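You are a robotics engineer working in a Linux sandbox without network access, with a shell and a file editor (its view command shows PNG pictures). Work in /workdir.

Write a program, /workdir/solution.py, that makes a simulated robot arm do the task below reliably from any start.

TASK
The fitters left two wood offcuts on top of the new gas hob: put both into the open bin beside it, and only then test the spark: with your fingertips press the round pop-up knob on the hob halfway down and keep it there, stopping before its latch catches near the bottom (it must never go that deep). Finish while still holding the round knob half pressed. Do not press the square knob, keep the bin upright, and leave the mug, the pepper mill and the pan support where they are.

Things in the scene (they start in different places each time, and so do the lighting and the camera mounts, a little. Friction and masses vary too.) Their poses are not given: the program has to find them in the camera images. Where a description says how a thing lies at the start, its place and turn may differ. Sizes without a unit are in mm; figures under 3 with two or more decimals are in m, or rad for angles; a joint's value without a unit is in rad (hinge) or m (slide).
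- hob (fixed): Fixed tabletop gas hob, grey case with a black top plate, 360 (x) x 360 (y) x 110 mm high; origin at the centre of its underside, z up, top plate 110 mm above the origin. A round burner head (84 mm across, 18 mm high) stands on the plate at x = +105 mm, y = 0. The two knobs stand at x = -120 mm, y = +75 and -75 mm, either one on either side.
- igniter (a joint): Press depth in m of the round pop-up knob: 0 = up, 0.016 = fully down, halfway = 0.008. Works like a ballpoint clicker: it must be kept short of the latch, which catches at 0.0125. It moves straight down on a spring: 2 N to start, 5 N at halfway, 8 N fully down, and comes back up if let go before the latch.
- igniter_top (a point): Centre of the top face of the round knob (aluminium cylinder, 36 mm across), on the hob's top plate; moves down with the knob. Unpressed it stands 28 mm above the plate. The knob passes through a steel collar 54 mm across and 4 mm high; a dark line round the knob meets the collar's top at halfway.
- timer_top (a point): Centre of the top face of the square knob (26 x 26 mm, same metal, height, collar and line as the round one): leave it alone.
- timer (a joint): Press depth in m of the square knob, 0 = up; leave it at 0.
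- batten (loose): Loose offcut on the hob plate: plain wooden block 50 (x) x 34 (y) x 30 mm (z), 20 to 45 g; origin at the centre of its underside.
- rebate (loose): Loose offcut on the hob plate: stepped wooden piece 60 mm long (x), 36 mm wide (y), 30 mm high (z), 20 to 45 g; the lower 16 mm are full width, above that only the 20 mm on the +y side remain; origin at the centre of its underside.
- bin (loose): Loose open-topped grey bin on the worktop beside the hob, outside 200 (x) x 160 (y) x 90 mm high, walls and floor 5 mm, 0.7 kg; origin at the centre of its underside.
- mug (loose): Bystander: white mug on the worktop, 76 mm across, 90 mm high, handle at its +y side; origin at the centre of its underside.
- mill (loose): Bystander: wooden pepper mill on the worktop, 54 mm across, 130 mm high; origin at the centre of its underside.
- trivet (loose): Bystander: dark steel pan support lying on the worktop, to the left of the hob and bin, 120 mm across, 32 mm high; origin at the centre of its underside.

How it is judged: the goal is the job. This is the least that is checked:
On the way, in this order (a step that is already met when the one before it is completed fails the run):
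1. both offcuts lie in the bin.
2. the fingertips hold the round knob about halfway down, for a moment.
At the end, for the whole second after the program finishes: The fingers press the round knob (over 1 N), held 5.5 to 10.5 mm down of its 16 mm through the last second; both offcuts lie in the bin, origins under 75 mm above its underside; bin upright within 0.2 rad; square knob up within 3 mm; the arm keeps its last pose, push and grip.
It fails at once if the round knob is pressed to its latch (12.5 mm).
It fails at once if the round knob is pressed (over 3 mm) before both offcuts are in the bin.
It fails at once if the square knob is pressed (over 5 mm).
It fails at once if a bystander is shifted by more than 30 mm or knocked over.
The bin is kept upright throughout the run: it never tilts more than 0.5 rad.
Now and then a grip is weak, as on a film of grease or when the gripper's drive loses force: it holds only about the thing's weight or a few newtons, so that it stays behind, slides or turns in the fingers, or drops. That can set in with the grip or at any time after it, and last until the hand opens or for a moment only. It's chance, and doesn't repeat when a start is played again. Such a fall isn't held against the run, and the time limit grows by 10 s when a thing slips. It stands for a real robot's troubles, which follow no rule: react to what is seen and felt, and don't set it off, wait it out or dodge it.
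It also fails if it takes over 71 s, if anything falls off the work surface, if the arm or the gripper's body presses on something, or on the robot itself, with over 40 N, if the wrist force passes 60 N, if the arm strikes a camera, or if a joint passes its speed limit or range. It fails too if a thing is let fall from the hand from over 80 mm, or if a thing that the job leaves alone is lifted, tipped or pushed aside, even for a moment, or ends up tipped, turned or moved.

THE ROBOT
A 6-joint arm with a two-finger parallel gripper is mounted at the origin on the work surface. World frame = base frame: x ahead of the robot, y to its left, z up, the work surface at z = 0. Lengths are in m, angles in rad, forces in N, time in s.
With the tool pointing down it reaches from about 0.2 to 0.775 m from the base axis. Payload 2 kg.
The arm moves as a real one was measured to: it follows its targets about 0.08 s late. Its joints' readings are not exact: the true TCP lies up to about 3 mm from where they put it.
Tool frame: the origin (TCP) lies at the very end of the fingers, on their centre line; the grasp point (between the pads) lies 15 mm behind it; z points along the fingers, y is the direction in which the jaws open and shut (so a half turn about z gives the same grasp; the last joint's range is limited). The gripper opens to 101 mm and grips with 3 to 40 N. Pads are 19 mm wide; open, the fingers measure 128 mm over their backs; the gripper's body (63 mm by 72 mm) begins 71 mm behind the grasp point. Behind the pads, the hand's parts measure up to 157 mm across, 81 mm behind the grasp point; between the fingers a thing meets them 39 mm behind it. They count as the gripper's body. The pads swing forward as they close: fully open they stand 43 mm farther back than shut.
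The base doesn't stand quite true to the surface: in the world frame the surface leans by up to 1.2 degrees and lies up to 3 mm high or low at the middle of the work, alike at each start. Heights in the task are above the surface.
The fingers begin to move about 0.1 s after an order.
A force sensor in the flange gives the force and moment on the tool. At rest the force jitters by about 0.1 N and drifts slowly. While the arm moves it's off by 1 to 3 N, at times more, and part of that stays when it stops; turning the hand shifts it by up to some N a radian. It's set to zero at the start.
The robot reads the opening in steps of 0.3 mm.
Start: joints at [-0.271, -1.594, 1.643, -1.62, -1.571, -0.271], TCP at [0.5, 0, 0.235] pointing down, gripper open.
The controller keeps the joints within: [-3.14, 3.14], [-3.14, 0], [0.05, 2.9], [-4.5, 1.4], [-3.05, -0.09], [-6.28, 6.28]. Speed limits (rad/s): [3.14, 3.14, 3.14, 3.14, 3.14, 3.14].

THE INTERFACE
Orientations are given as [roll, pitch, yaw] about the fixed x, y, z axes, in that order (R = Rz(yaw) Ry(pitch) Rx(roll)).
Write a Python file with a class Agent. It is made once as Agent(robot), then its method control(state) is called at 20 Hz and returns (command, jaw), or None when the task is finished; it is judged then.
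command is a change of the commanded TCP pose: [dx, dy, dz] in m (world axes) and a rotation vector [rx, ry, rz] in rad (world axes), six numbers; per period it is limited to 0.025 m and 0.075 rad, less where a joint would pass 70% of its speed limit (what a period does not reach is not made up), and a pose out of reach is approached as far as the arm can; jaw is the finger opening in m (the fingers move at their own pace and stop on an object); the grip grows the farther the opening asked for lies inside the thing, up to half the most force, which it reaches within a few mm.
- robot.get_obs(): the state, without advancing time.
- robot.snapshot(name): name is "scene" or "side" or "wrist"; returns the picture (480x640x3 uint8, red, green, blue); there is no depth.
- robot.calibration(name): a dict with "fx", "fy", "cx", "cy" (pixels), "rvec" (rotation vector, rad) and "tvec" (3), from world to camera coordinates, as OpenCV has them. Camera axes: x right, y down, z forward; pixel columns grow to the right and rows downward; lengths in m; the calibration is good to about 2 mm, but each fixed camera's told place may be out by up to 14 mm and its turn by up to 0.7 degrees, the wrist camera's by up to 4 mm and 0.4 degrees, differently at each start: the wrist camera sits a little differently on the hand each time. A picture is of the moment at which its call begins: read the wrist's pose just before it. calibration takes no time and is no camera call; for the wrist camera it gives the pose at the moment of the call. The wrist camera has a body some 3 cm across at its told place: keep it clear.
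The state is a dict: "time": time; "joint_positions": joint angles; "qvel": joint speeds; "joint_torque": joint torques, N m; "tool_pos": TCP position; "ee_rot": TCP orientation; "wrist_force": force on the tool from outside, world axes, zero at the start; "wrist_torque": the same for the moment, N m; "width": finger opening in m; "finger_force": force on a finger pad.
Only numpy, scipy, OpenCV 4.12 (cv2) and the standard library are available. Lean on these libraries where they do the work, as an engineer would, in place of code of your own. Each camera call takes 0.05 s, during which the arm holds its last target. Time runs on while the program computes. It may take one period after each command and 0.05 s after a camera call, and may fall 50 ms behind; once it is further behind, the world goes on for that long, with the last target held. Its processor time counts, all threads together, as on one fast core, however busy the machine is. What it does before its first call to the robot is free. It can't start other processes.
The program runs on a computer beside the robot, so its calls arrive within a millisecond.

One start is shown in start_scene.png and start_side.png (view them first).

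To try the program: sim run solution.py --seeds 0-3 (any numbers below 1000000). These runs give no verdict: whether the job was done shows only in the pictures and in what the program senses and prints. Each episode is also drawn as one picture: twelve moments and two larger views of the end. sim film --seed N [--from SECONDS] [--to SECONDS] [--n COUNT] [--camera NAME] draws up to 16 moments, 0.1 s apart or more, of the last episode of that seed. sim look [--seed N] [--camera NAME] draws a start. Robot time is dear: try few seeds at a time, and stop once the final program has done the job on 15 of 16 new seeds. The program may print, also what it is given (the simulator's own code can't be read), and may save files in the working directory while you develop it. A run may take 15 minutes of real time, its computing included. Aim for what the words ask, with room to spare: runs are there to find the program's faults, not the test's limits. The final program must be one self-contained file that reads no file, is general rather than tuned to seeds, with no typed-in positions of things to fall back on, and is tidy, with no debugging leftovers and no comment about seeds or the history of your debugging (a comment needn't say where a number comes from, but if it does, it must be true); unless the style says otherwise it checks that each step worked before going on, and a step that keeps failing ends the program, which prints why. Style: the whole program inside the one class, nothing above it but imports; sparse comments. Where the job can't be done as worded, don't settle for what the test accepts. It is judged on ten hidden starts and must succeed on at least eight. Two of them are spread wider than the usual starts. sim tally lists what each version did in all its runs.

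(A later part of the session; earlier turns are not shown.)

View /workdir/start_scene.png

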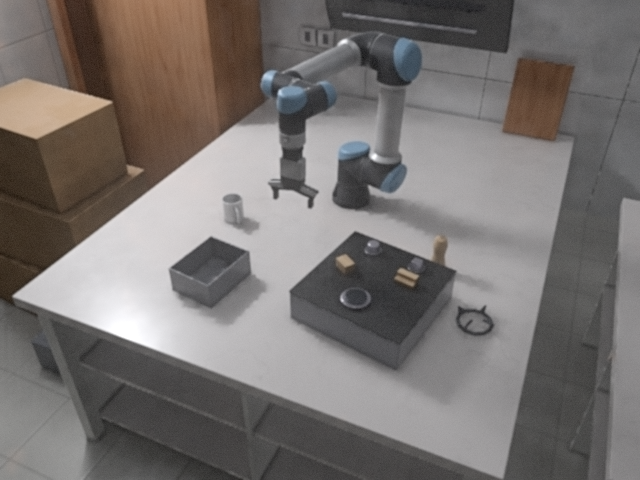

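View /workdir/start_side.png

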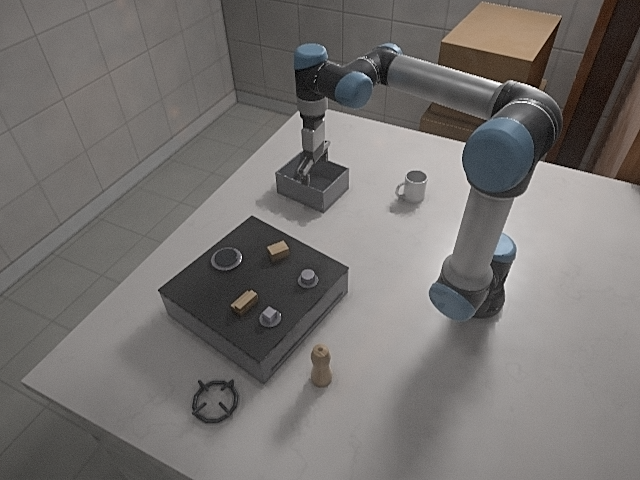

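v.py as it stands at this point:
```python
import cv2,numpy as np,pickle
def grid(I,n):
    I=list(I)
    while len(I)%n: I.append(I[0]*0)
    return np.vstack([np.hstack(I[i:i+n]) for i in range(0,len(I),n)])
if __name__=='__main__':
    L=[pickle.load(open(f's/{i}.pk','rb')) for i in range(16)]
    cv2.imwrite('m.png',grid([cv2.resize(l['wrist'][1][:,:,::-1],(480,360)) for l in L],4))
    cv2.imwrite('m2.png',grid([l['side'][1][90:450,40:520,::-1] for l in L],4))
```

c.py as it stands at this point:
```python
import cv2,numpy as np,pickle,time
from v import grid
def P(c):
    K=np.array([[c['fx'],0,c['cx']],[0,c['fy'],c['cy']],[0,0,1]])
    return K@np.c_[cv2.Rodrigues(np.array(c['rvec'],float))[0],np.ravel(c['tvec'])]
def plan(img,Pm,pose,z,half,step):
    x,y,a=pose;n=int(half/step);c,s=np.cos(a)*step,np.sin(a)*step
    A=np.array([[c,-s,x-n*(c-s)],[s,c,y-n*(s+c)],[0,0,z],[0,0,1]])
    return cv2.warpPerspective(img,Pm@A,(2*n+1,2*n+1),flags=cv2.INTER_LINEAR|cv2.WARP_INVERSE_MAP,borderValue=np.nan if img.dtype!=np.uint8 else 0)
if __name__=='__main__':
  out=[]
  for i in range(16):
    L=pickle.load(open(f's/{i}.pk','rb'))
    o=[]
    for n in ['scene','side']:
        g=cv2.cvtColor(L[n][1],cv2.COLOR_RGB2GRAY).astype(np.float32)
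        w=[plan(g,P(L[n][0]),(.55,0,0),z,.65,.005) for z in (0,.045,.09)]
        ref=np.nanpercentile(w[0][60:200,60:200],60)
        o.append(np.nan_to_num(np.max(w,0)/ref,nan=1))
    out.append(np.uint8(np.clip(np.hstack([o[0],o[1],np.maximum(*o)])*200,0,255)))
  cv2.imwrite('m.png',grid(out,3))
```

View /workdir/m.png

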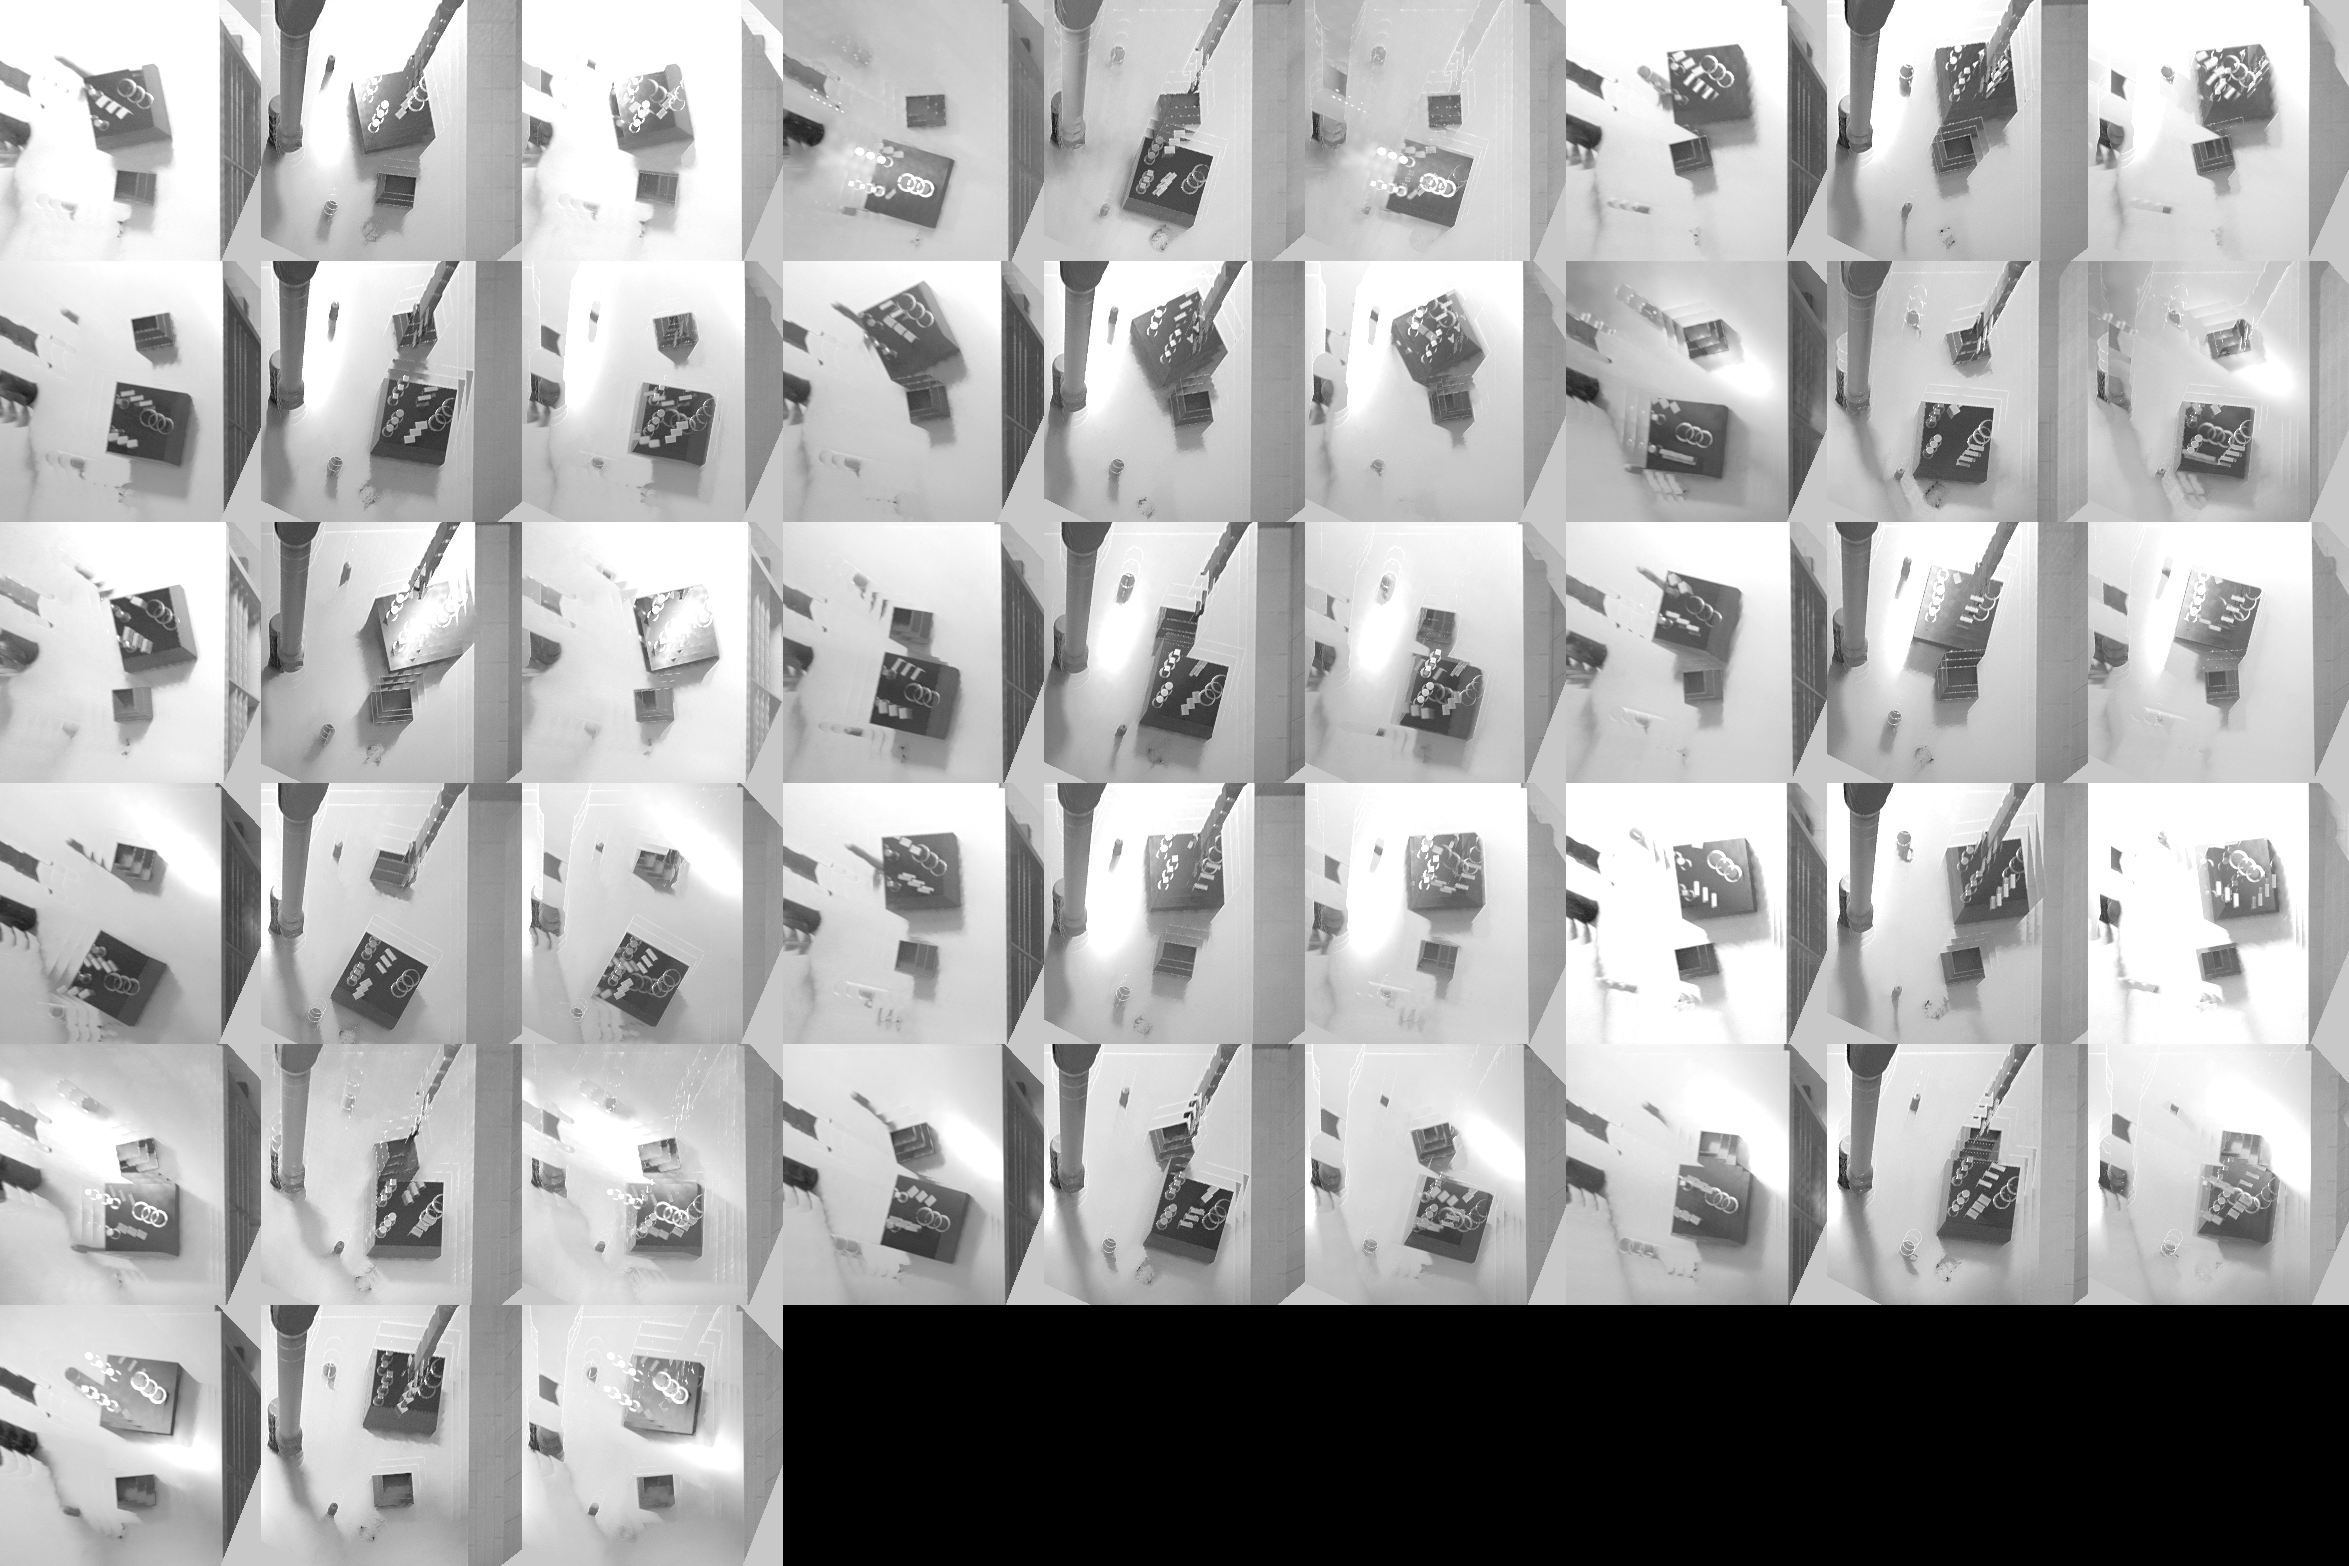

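```bash
cd /workdir; cat > c2.py <<'E'
import cv2,numpy as np,pickle,time
from v import grid
from c import P
cv2.setNumThreads(1)
def plan(img,Pm,pose,z,n,step):
    x,y,a=pose;c,s=np.cos(a)*step,np.sin(a)*step
    A=np.array([[c,-s,x-n*(c-s)],[s,c,y-n*(s+c)],[0,0,z],[0,0,1]])
    return cv2.warpPerspective(img,Pm@A,(2*n+1,2*n+1),flags=cv2.INTER_LINEAR|cv2.WARP_INVERSE_MAP,borderMode=cv2.BORDER_REPLICATE)
def search(views,size,centre,span,step,yaws,slack,avoid=None):
    hx,hy=int(round(size[0]/2/step)),int(round(size[1]/2/step))
    m=int(span/step);n=m+max(hx,hy)+1
    best=(-1,)
    u,v=np.meshgrid(np.arange(-m,m+1)*step,np.arange(-m,m+1)*step)
    for a in yaws:
        tot=0
        c,s=np.cos(a),np.sin(a)
        X,Y=centre[0]+c*u-s*v,centre[1]+s*u+c*v
        for g,Pm,C in views:
            sc=0;k=0
            for z in (size[2],0):
                w=plan(g,Pm,(*centre,a),z,n,step)
                gx=np.abs(cv2.blur(np.clip(cv2.Sobel(w,-1,1,0)/4,-.25,.25),(1,2*hy-1)))
                gy=np.abs(cv2.blur(np.clip(cv2.Sobel(w,-1,0,1)/4,-.25,.25),(2*hx-1,1)))
                for e,dx,dy in((gx,hx,0),(gx,-hx,0),(gy,0,hy),(gy,0,-hy)):
                    if z==0 and (C[0]-centre[0])*(c*dx-s*dy)+(C[1]-centre[1])*(s*dx+c*dy)<0: continue
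                    sc=sc+np.sqrt(e[n-m+dy:n+m+1+dy,n-m+dx:n+m+1+dx]*4);k+=1
            tot=tot+cv2.dilate(sc/k,np.ones((slack,slack),np.uint8))+0.1*sc/k
        tot=tot/len(views)
        r=np.hypot(X,Y)
        tot[(r>.85)|(X<.25)]=0
        if avoid is not None: tot[np.hypot(X-avoid[0],Y-avoid[1])<.25]=0
        i=np.unravel_index(tot.argmax(),tot.shape)
        if tot[i]>best[0]: best=(tot[i],X[i],Y[i],a)
    return best
def draw(im,Pm,b,size,z0=0):
    _,x,y,a=b;c,s=np.cos(a),np.sin(a)
    p=np.array([[x+c*i*size[0]/2-s*j*size[1]/2,y+s*i*size[0]/2+c*j*size[1]/2,size[2]+z0,1] for i,j in((1,1),(1,-1),(-1,-1),(-1,1))])@Pm.T
    cv2.polylines(im,[np.int32(p[:,:2]/p[:,2:]*16)],True,(0,0,255),1,cv2.LINE_AA,4)
if __name__=='__main__':
  out=[]
  for i in range(16):
    L=pickle.load(open(f's/{i}.pk','rb'));V=[]
    t=time.time()
    for n in ['scene','side']:
        g=np.log(cv2.GaussianBlur(cv2.cvtColor(L[n][1],cv2.COLOR_RGB2GRAY).astype(np.float32),(0,0),.8)+10)
        Pm=P(L[n][0]);V.append((g,Pm,-np.linalg.solve(Pm[:,:3],Pm[:,3])))
    h=search(V,(.36,.36,.11),(.55,0),.5,.007,np.radians(np.arange(-45,45,3)),7)
    b=search(V,(.2,.16,.09),(.55,0),.5,.007,np.radians(np.arange(-90,90,6)),7,h[1:3])
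    print(i,np.round(h,3),np.round(b,3),time.time()-t)
    im=L['scene'][1][:,:,::-1].copy();draw(im,V[0][1],h,(.36,.36,.11));draw(im,V[0][1],b,(.2,.16,.09))
    out.append(im[150:400,100:520])
  cv2.imwrite('m.png',grid(out,4))
E
python3 c2.py
```

View /workdir/m.png

```text
0 [ 0.998  0.545 -0.092 -0.209] [1.002 0.574 0.305 0.105] 0.17955327033996582
1 [0.991 0.528 0.27  0.262] [ 0.893  0.599 -0.105  0.   ] 0.16962146759033203
2 [ 0.931  0.626 -0.219 -0.105] [ 1.032  0.532  0.118 -0.209] 0.1716020107269287
3 [1.048 0.65  0.172 0.157] [ 1.035  0.671 -0.305 -0.209] 0.1675405502319336
4 [ 0.947  0.554 -0.269 -0.471] [ 0.988  0.637  0.074 -0.209] 0.16348862648010254
5 [1.004 0.523 0.258 0.105] [ 1.027  0.605 -0.248 -0.209] 0.16153216361999512
6 [ 1.012  0.678 -0.106 -0.209] [ 1.008  0.556  0.26  -0.105] 0.16442227363586426
7 [1.052 0.58  0.228 0.209] [ 0.948  0.542 -0.131  0.209] 0.16223406791687012
8 [ 0.961  0.555 -0.18   0.262] [ 0.939  0.56   0.161 -0.105] 0.16230225563049316
9 [0.978 0.492 0.338 0.524] [ 0.943  0.567 -0.247  0.209] 0.16220498085021973
10 [ 0.949  0.603 -0.199 -0.052] [0.967 0.558 0.231 0.209] 0.16133975982666016
11 [ 1.015  0.669 -0.139 -0.105] [ 1.017  0.568  0.254 -0.209] 0.16042089462280273
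12 [0.981 0.606 0.238 0.   ] [ 0.958  0.582 -0.086 -0.209] 0.16351580619812012
13 [1.069 0.612 0.227 0.262] [ 0.989  0.539 -0.155 -0.209] 0.17151141166687012
14 [0.934 0.646 0.158 0.105] [ 0.906  0.664 -0.15   0.105] 0.17234444618225098
15 [ 0.979  0.598 -0.192  0.105] [ 1.005  0.565  0.273 -0.105] 0.18212890625
```

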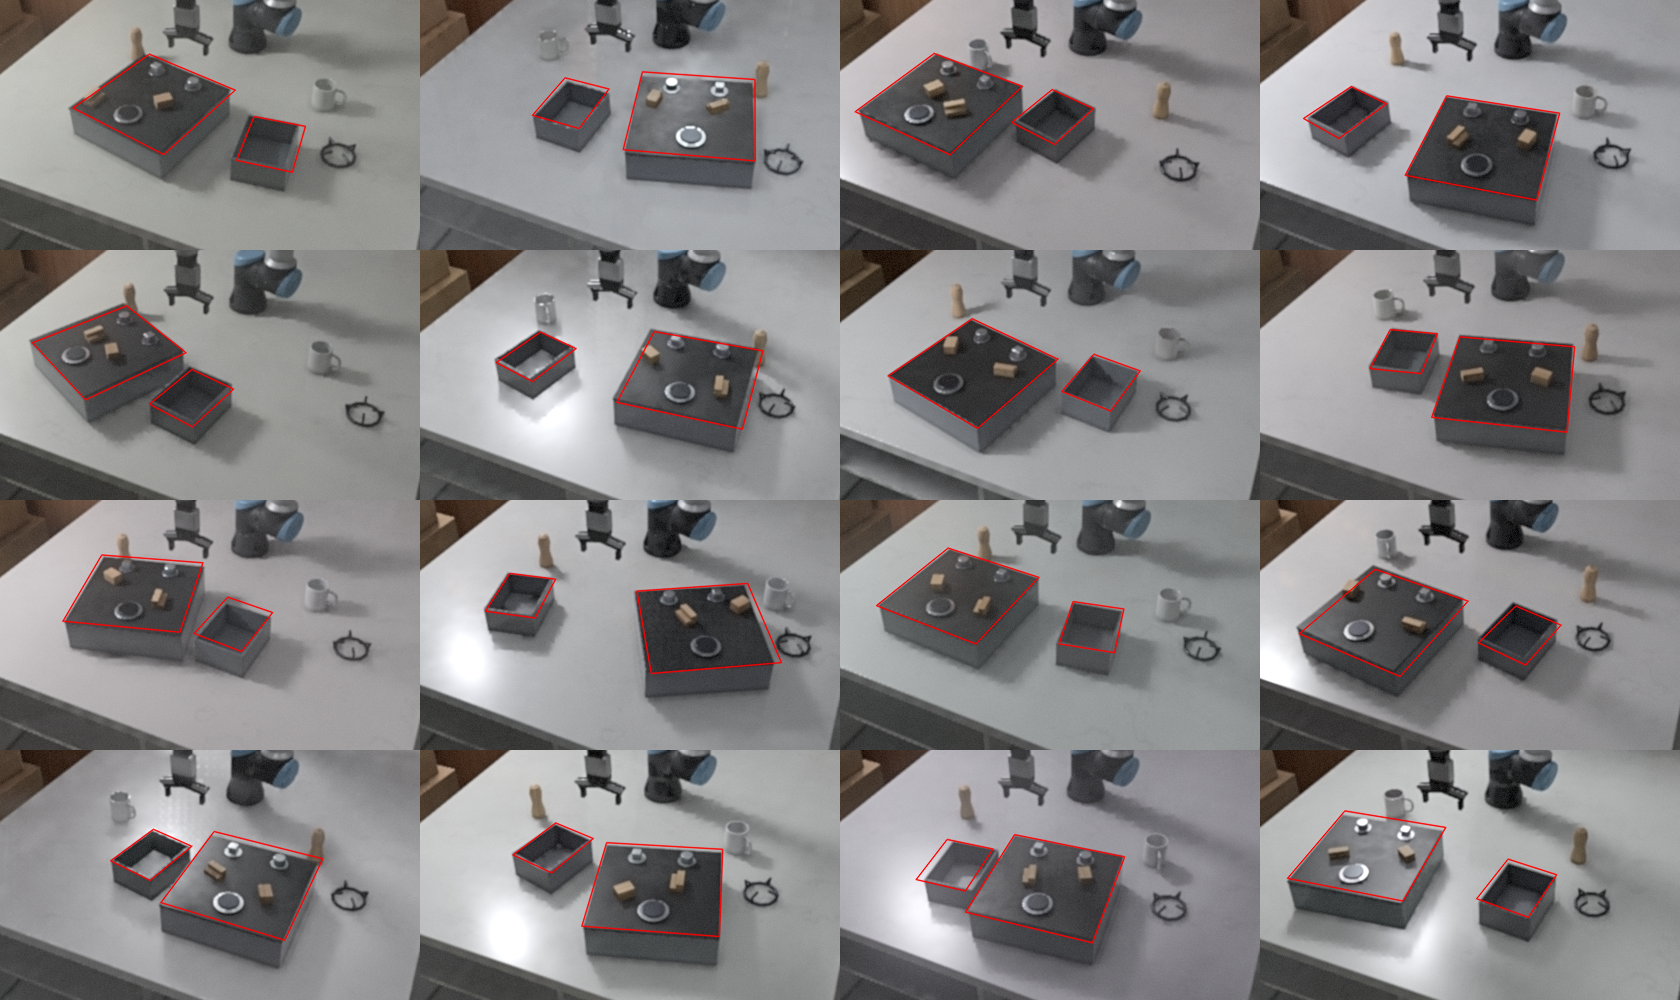

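```bash
cd /workdir; rm d/*; cat > probe1.py <<'E'
import numpy as np, cv2, pickle, sys
sys.path.insert(0,'/workdir')
from c2 import search
from c import P
from scipy.spatial.transform import Rotation as Rot
class Agent:
    def __init__(s, robot):
        s.r=robot; s.g=s.run(); s.log=[]
    def control(s, st):
        s.st=st
        return next(s.g,None)
    def snap(s,n):
        st=s.r.get_obs(); c=s.r.calibration(n); im=s.r.snapshot(n)
        s.log.append((n,st,c,im))
        g=np.log(cv2.GaussianBlur(cv2.cvtColor(im,cv2.COLOR_RGB2GRAY).astype(np.float32),(0,0),.8)+10)
        Pm=P(c);return (g,Pm,-np.linalg.solve(Pm[:,:3],Pm[:,3]))
    def go(s,p,R,jaw=0.101):
        d=p-s.p; w=(R*s.R.inv()).as_rotvec(); n=int(max(np.linalg.norm(d)/0.013,np.linalg.norm(w)/.04))+5
        u=(1-np.cos(np.linspace(0,np.pi,n+1)))/2
        for k in np.diff(u): yield np.r_[d*k,w*k],jaw
        s.p=p;s.R=R
        for i in range(5): yield np.zeros(6),jaw
        print(round(s.st['time'],2),np.round((s.st['tool_pos']-p)*1e3,2),s.st['wrist_force'].round(1))
    def look(s,t,dist,yaw,tilt):
        R=Rot.from_euler('xyz',[np.pi,-tilt,yaw])
        cam=np.array(t)-dist*R.apply([-np.sin(.26),0,np.cos(.26)])
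        yield from s.go(cam-R.apply([.0923,-.0228,-.1734]),R); s.snap('wrist')
    def run(s):
        s.p=np.array(s.st['tool_pos']);s.R=Rot.from_euler('xyz',s.st['ee_rot'])
        V=[s.snap('scene'),s.snap('side')]
        h=search(V,(.36,.36,.11),(.55,0),.5,.007,np.radians(np.arange(-45,45,3)),7)[1:]
        b=search(V,(.2,.16,.09),(.55,0),.5,.007,np.radians(np.arange(-90,90,6)),7,h[:2])[1:]
        H=lambda x,y,z: np.array([h[0],h[1],z])+Rot.from_euler('z',h[2]).apply([x,y,0])
        yield from s.look((b[0],b[1],.09),.48,b[2],.26)
        yield from s.look(H(-.04,0,.11),.5,h[2],.26)
        yield from s.look(H(-.12,0,.138),.28,h[2],0)
        yield from s.look(H(-.12,.075,.138),.26,h[2],0)
        yield from s.look(H(-.12,-.075,.138),.26,h[2],0)
        yield from s.look(H(-.01,-.09,.125),.28,h[2],0)
        pickle.dump((h,b,s.log),open(f'/workdir/d/{h[0]:.3f}_{h[1]:.3f}.pk','wb'))
E
sim run probe1.py --seeds 0,2,6,9,14,15 | grep -v -e printed -e drawn; ls d; python3 -c "
import cv2,numpy as np,pickle,glob
from v import grid
I=[]
for f in sorted(glob.glob('d/*.pk')):
    I+=[cv2.resize(l[3][:,:,::-1],(400,300),interpolation=cv2.INTER_AREA) for l in pickle.load(open(f,'rb'))[2][2:7]]
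cv2.imwrite('m.png',grid(I,5))"
```

View /workdir/m.png

```text
seed 0: ran (9.35 s, 0.1 s of it while the program computed)
  peaks (forces smoothed over 0.04 s; joint_speed as a share of its limit): {'wrist_N': 1.36, 'joint_speed': 0.27}
    1.9 [-0.01  0.03 -0.02] [-0.4  0.2 -0.5]
    3.9 [-0.   -0.03 -0.  ] [ 1.2 -0.  -0.3]
    5.15 [-0.    0.   -0.02] [ 0.8 -0.3  0. ]
    5.95 [-0.01  0.04 -0.  ] [ 1.2 -0.3 -0.3]
    7.05 [-0.01 -0.04 -0.01] [1.1 0.3 0.1]
    8.0 [ 0.01 -0.   -0.07] [ 0.8 -0.   0.1]
seed 2: ran (8.64 s, 0.09 s of it while the program computed)
  peaks (forces smoothed over 0.04 s; joint_speed as a share of its limit): {'wrist_N': 1.37, 'joint_speed': 0.28}
    1.34 [-0.02  0.03  0.02] [-0.3 -0.5  0.2]
    3.19 [-0.   -0.03 -0.03] [-0.2 -0.2  0.3]
    4.44 [ 0.    0.   -0.03] [ 0.8 -0.2  0.3]
    5.24 [0.01 0.05 0.02] [-0.1 -0.9 -0.1]
    6.34 [-0.02 -0.04 -0.03] [ 0.4 -0.3 -0.1]
    7.29 [ 0.02  0.01 -0.09] [-0.9 -0.2  0.3]
seed 6: ran (9.13 s, 0.13 s of it while the program computed)
  peaks (forces smoothed over 0.04 s; joint_speed as a share of its limit): {'wrist_N': 1.38, 'joint_speed': 0.28}
    1.78 [-0.01  0.04 -0.01] [ 0.4 -0.7  0.1]
    3.68 [ 0.01 -0.03 -0.02] [ 0.5 -0.1  0.4]
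    4.93 [ 0.    0.01 -0.02] [ 0.1 -0.5  0.6]
    5.73 [-0.    0.06 -0.01] [ 0.5 -1.   0.2]
    6.83 [-0.01 -0.04 -0.01] [ 0.7  0.2 -0.4]
    7.78 [ 0.01  0.   -0.09] [0.3 0.4 0.2]
seed 9: ran (10.04 s, 0.09 s of it while the program computed)
  peaks (forces smoothed over 0.04 s; joint_speed as a share of its limit): {'wrist_N': 1.36, 'joint_speed': 0.27}
    1.89 [-0.01 -0.04 -0.02] [-0.2  0.7 -0.3]
    4.59 [-0.01  0.02 -0.01] [-0.7  0.9  0.3]
    5.84 [-0.    0.   -0.02] [ 0.5  0.9 -0.4]
    6.64 [-0.03  0.03 -0.01] [ 0.3  0.9 -0.1]
    7.74 [ 0.02 -0.04 -0.01] [-0.2  1.2 -0.4]
    8.69 [ 0.01  0.   -0.07] [-0.7  1.2 -0.5]
seed 14: ran (8.79 s, 0.09 s of it while the program computed)
  peaks (forces smoothed over 0.04 s; joint_speed as a share of its limit): {'wrist_N': 1.37, 'joint_speed': 0.26}
    1.64 [-0.   -0.04 -0.03] [ 0.   0.5 -0.7]
    3.34 [-0.01  0.04 -0.  ] [ 0.4  0.1 -0.1]
    4.59 [ 0.    0.01 -0.02] [0.2 0.5 0.6]
    5.39 [-0.02  0.05 -0.01] [ 0.2 -0.2 -0.2]
    6.49 [ 0.   -0.05 -0.01] [-0.2  0.6 -0.4]
    7.44 [ 0.01 -0.   -0.08] [-0.2  0.2 -0.5]
seed 15: ran (9.6 s, 0.1 s of it while the program computed)
  peaks (forces smoothed over 0.04 s; joint_speed as a share of its limit): {'wrist_N': 1.37, 'joint_speed': 0.32}
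    1.8 [-0.01  0.04 -0.01] [-0.1 -0.7  0.3]
    4.15 [ 0.   -0.02 -0.02] [-0.5  0.6  0.4]
    5.4 [ 0.    0.01 -0.02] [-0.3  0.1  0.4]
    6.2 [0.01 0.05 0.03] [-0.7 -0.   0.6]
    7.3 [-0.02 -0.03 -0.04] [-0.6  0.   0.4]
    8.25 [ 0.03  0.02 -0.08] [-0.7 -0.   0.6]
6 run
0.492_0.338.pk
0.545_-0.092.pk
0.598_-0.192.pk
0.626_-0.219.pk
0.646_0.158.pk
0.678_-0.106.pk
```

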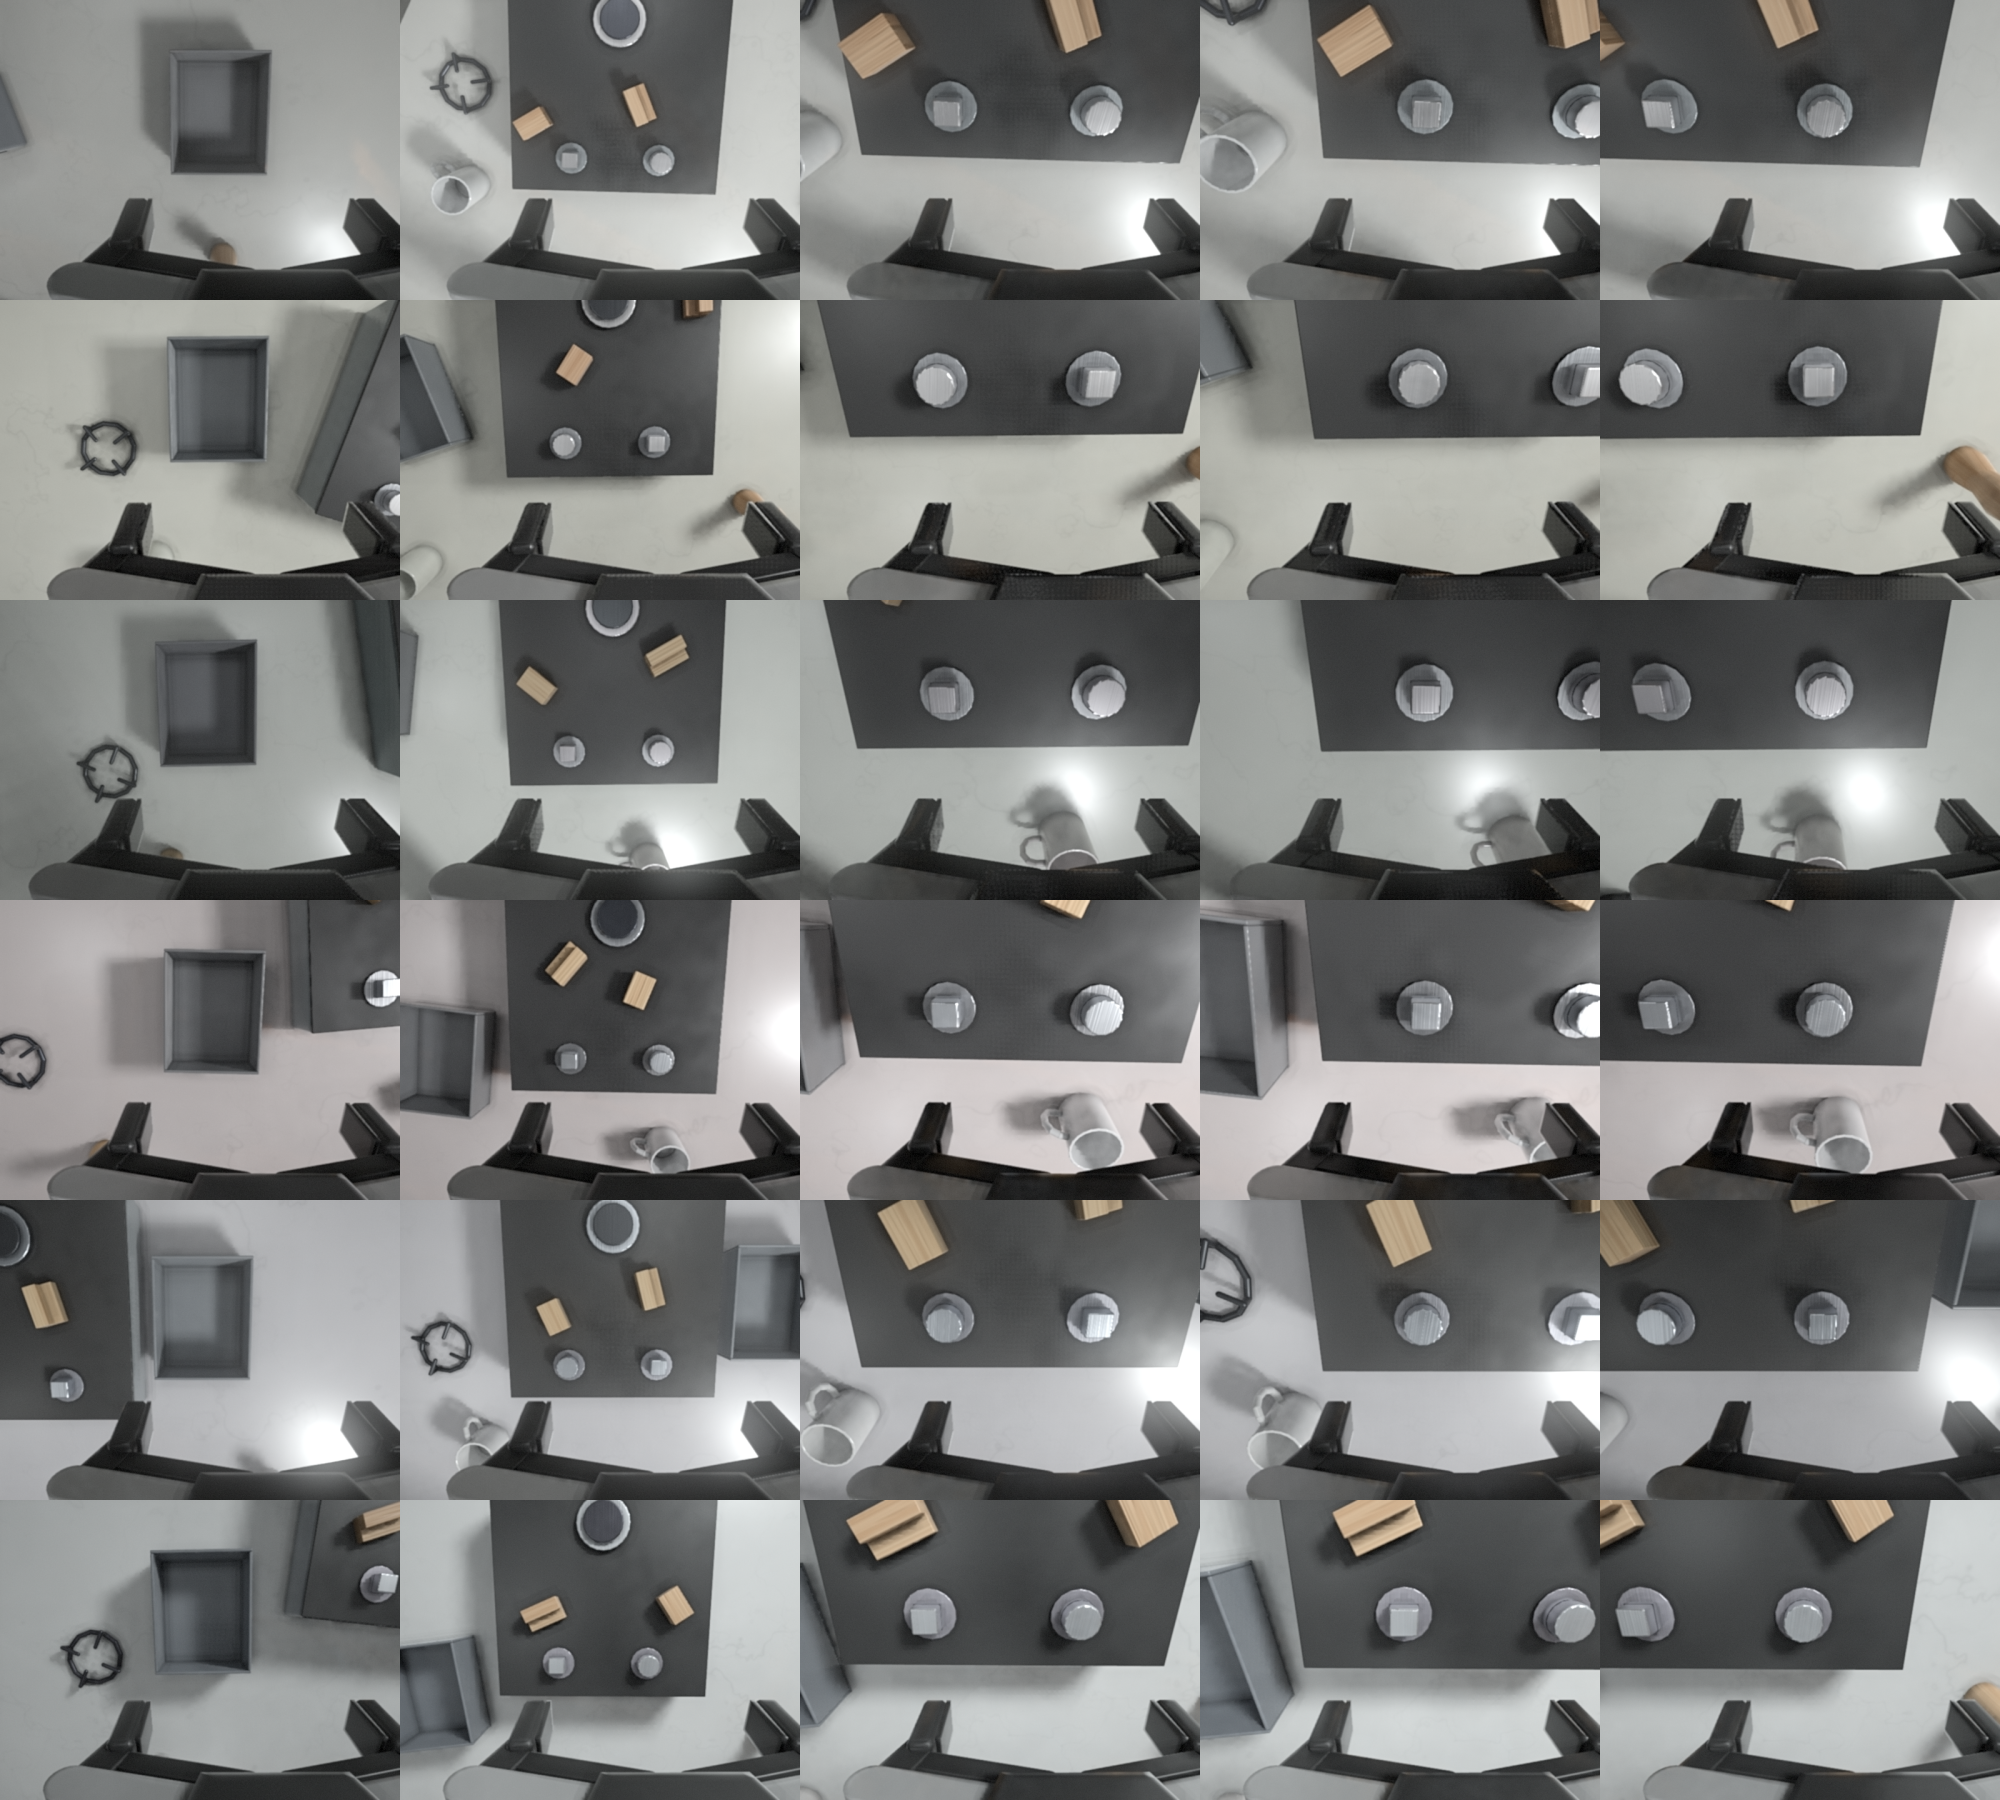

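```bash
cd /workdir; python3 -c "
import cv2,numpy as np,pickle,glob
from v import grid
I=[];J=[]
for f in sorted(glob.glob('d/*.pk')):
    L=pickle.load(open(f,'rb'))[2]
    for k in (3,7):
        im=L[k][3]; f=cv2.GaussianBlur(im.astype(np.float32),(0,0),.8)
        s=(f[...,0]-f[...,2])/(f[...,0]+f[...,2]+20)
        o=im[:,:,::-1].copy()
        for t,c in((.07,(255,0,0)),(.12,(0,255,0))):
            cs,_=cv2.findContours(np.uint8(s>t),cv2.RETR_LIST,cv2.CHAIN_APPROX_NONE);cv2.drawContours(o,cs,-1,c,1)
        I+=[o[:330]]
    J+=[cv2.resize(L[4][3][90:270,170:550,::-1],None,fx=2,fy=2,interpolation=cv2.INTER_CUBIC)]
cv2.imwrite('m.png',grid(I,3));cv2.imwrite('m2.png',grid(J,2))"
```

View /workdir/m.png

View /workdir/m2.png

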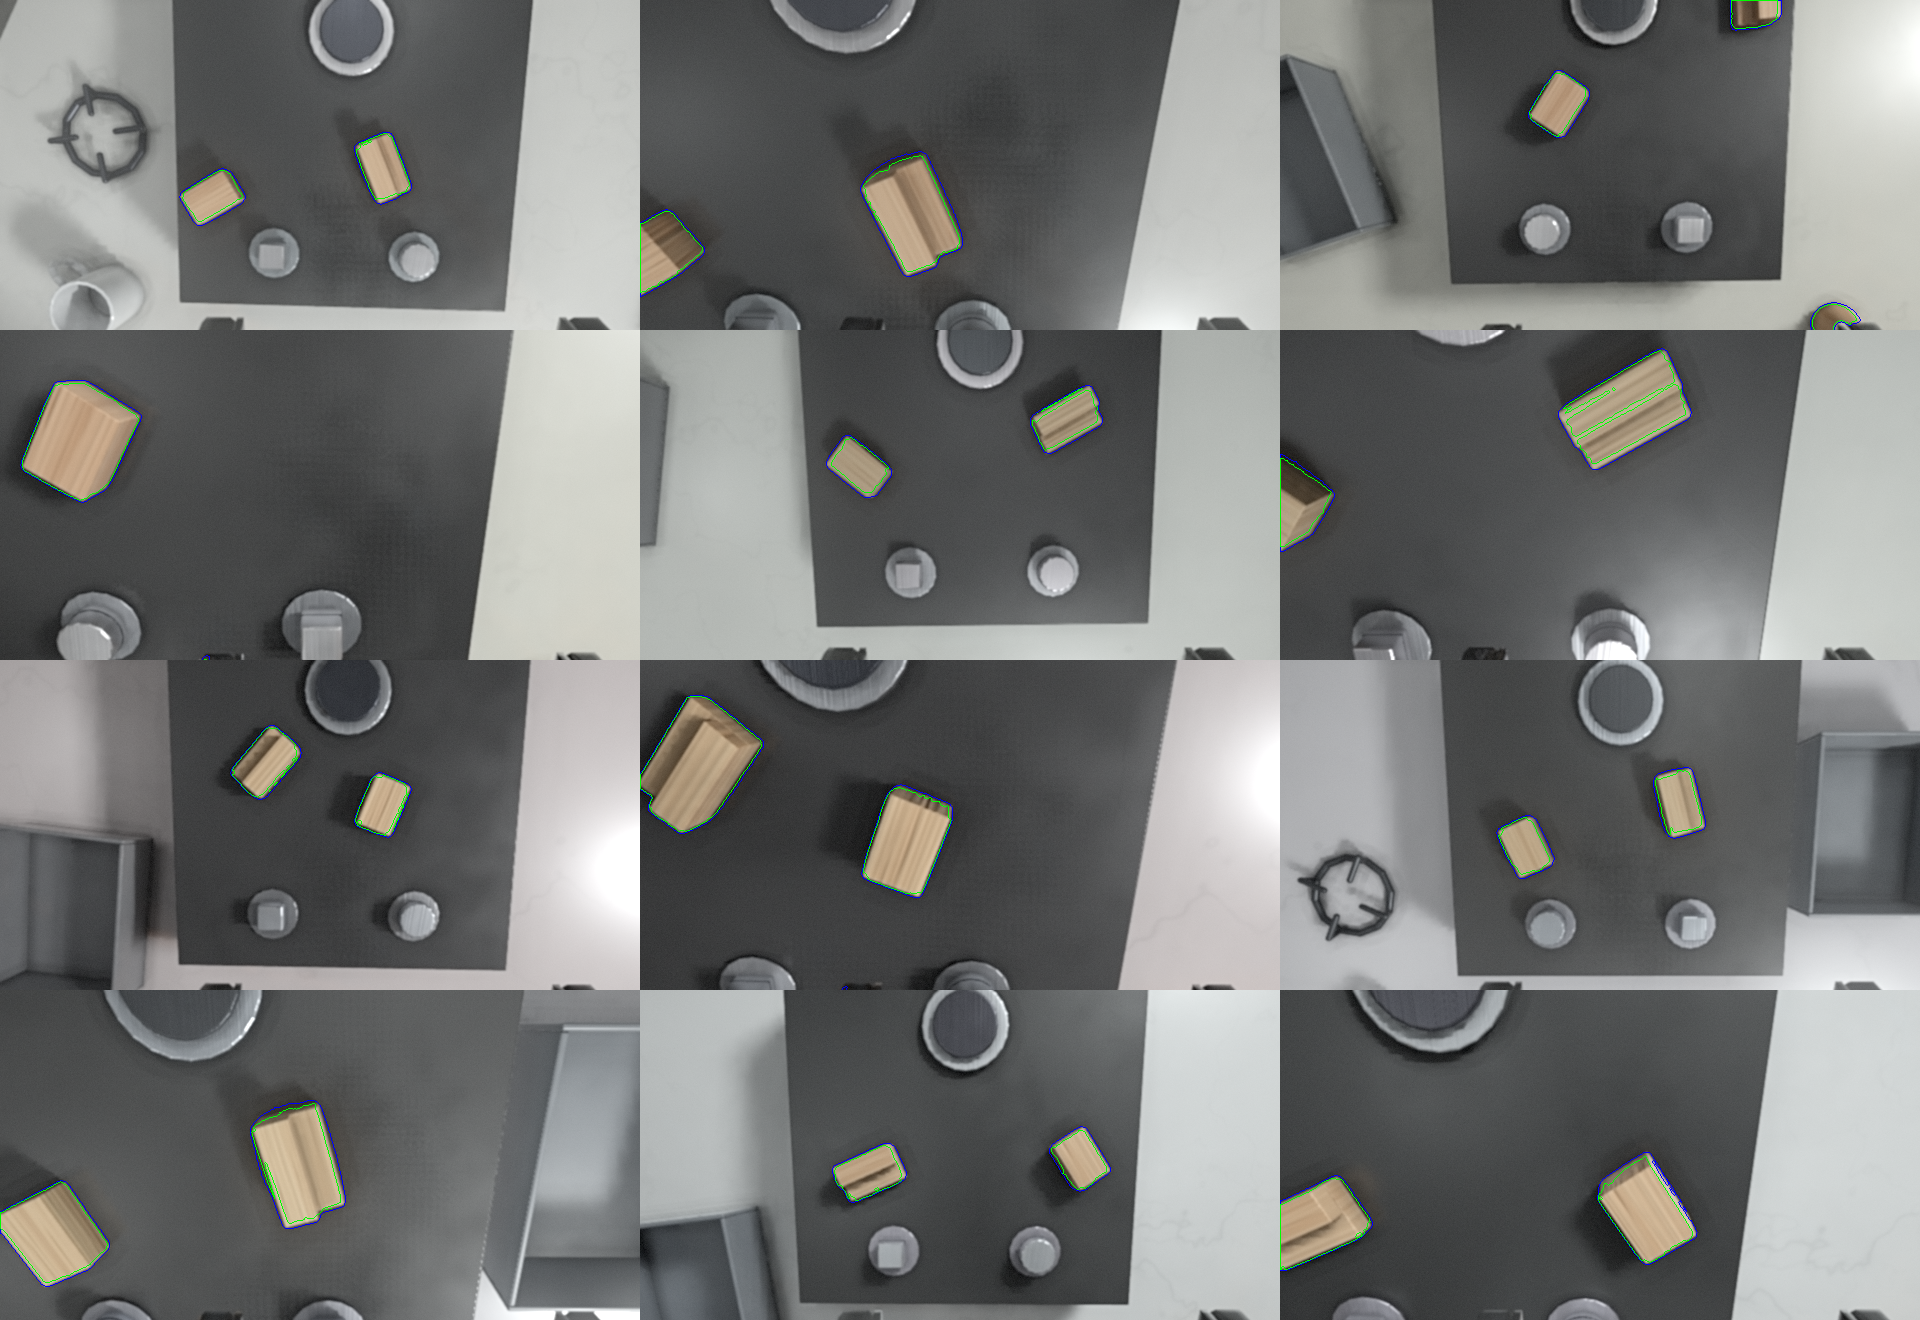

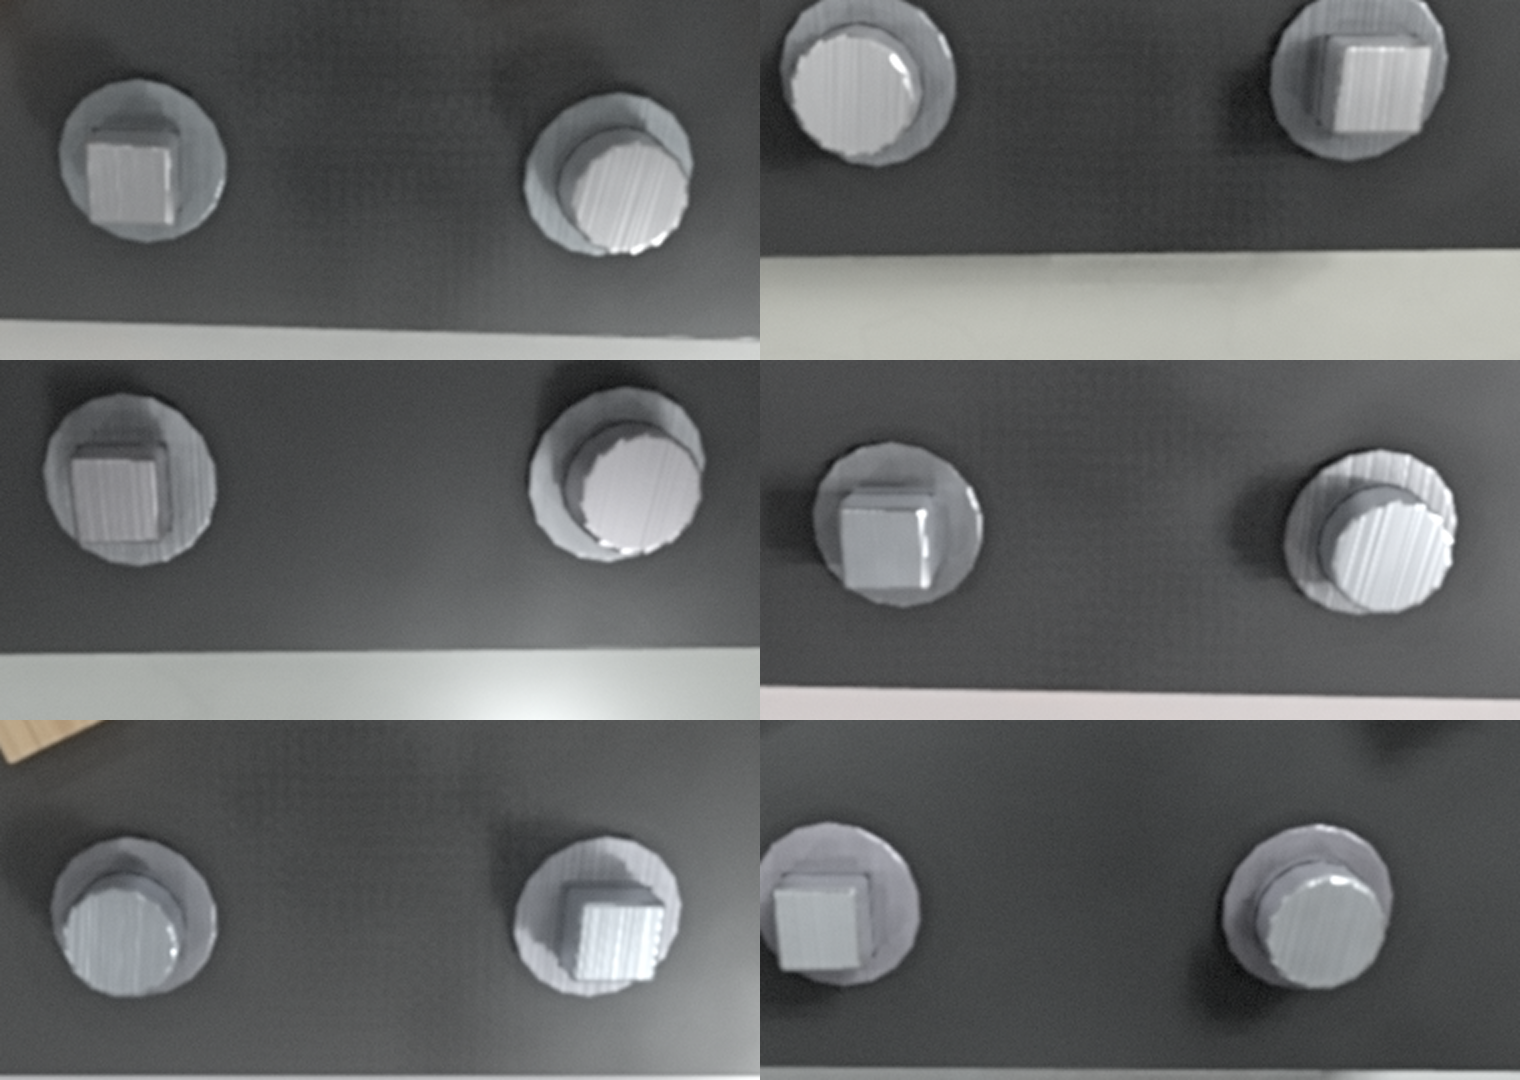

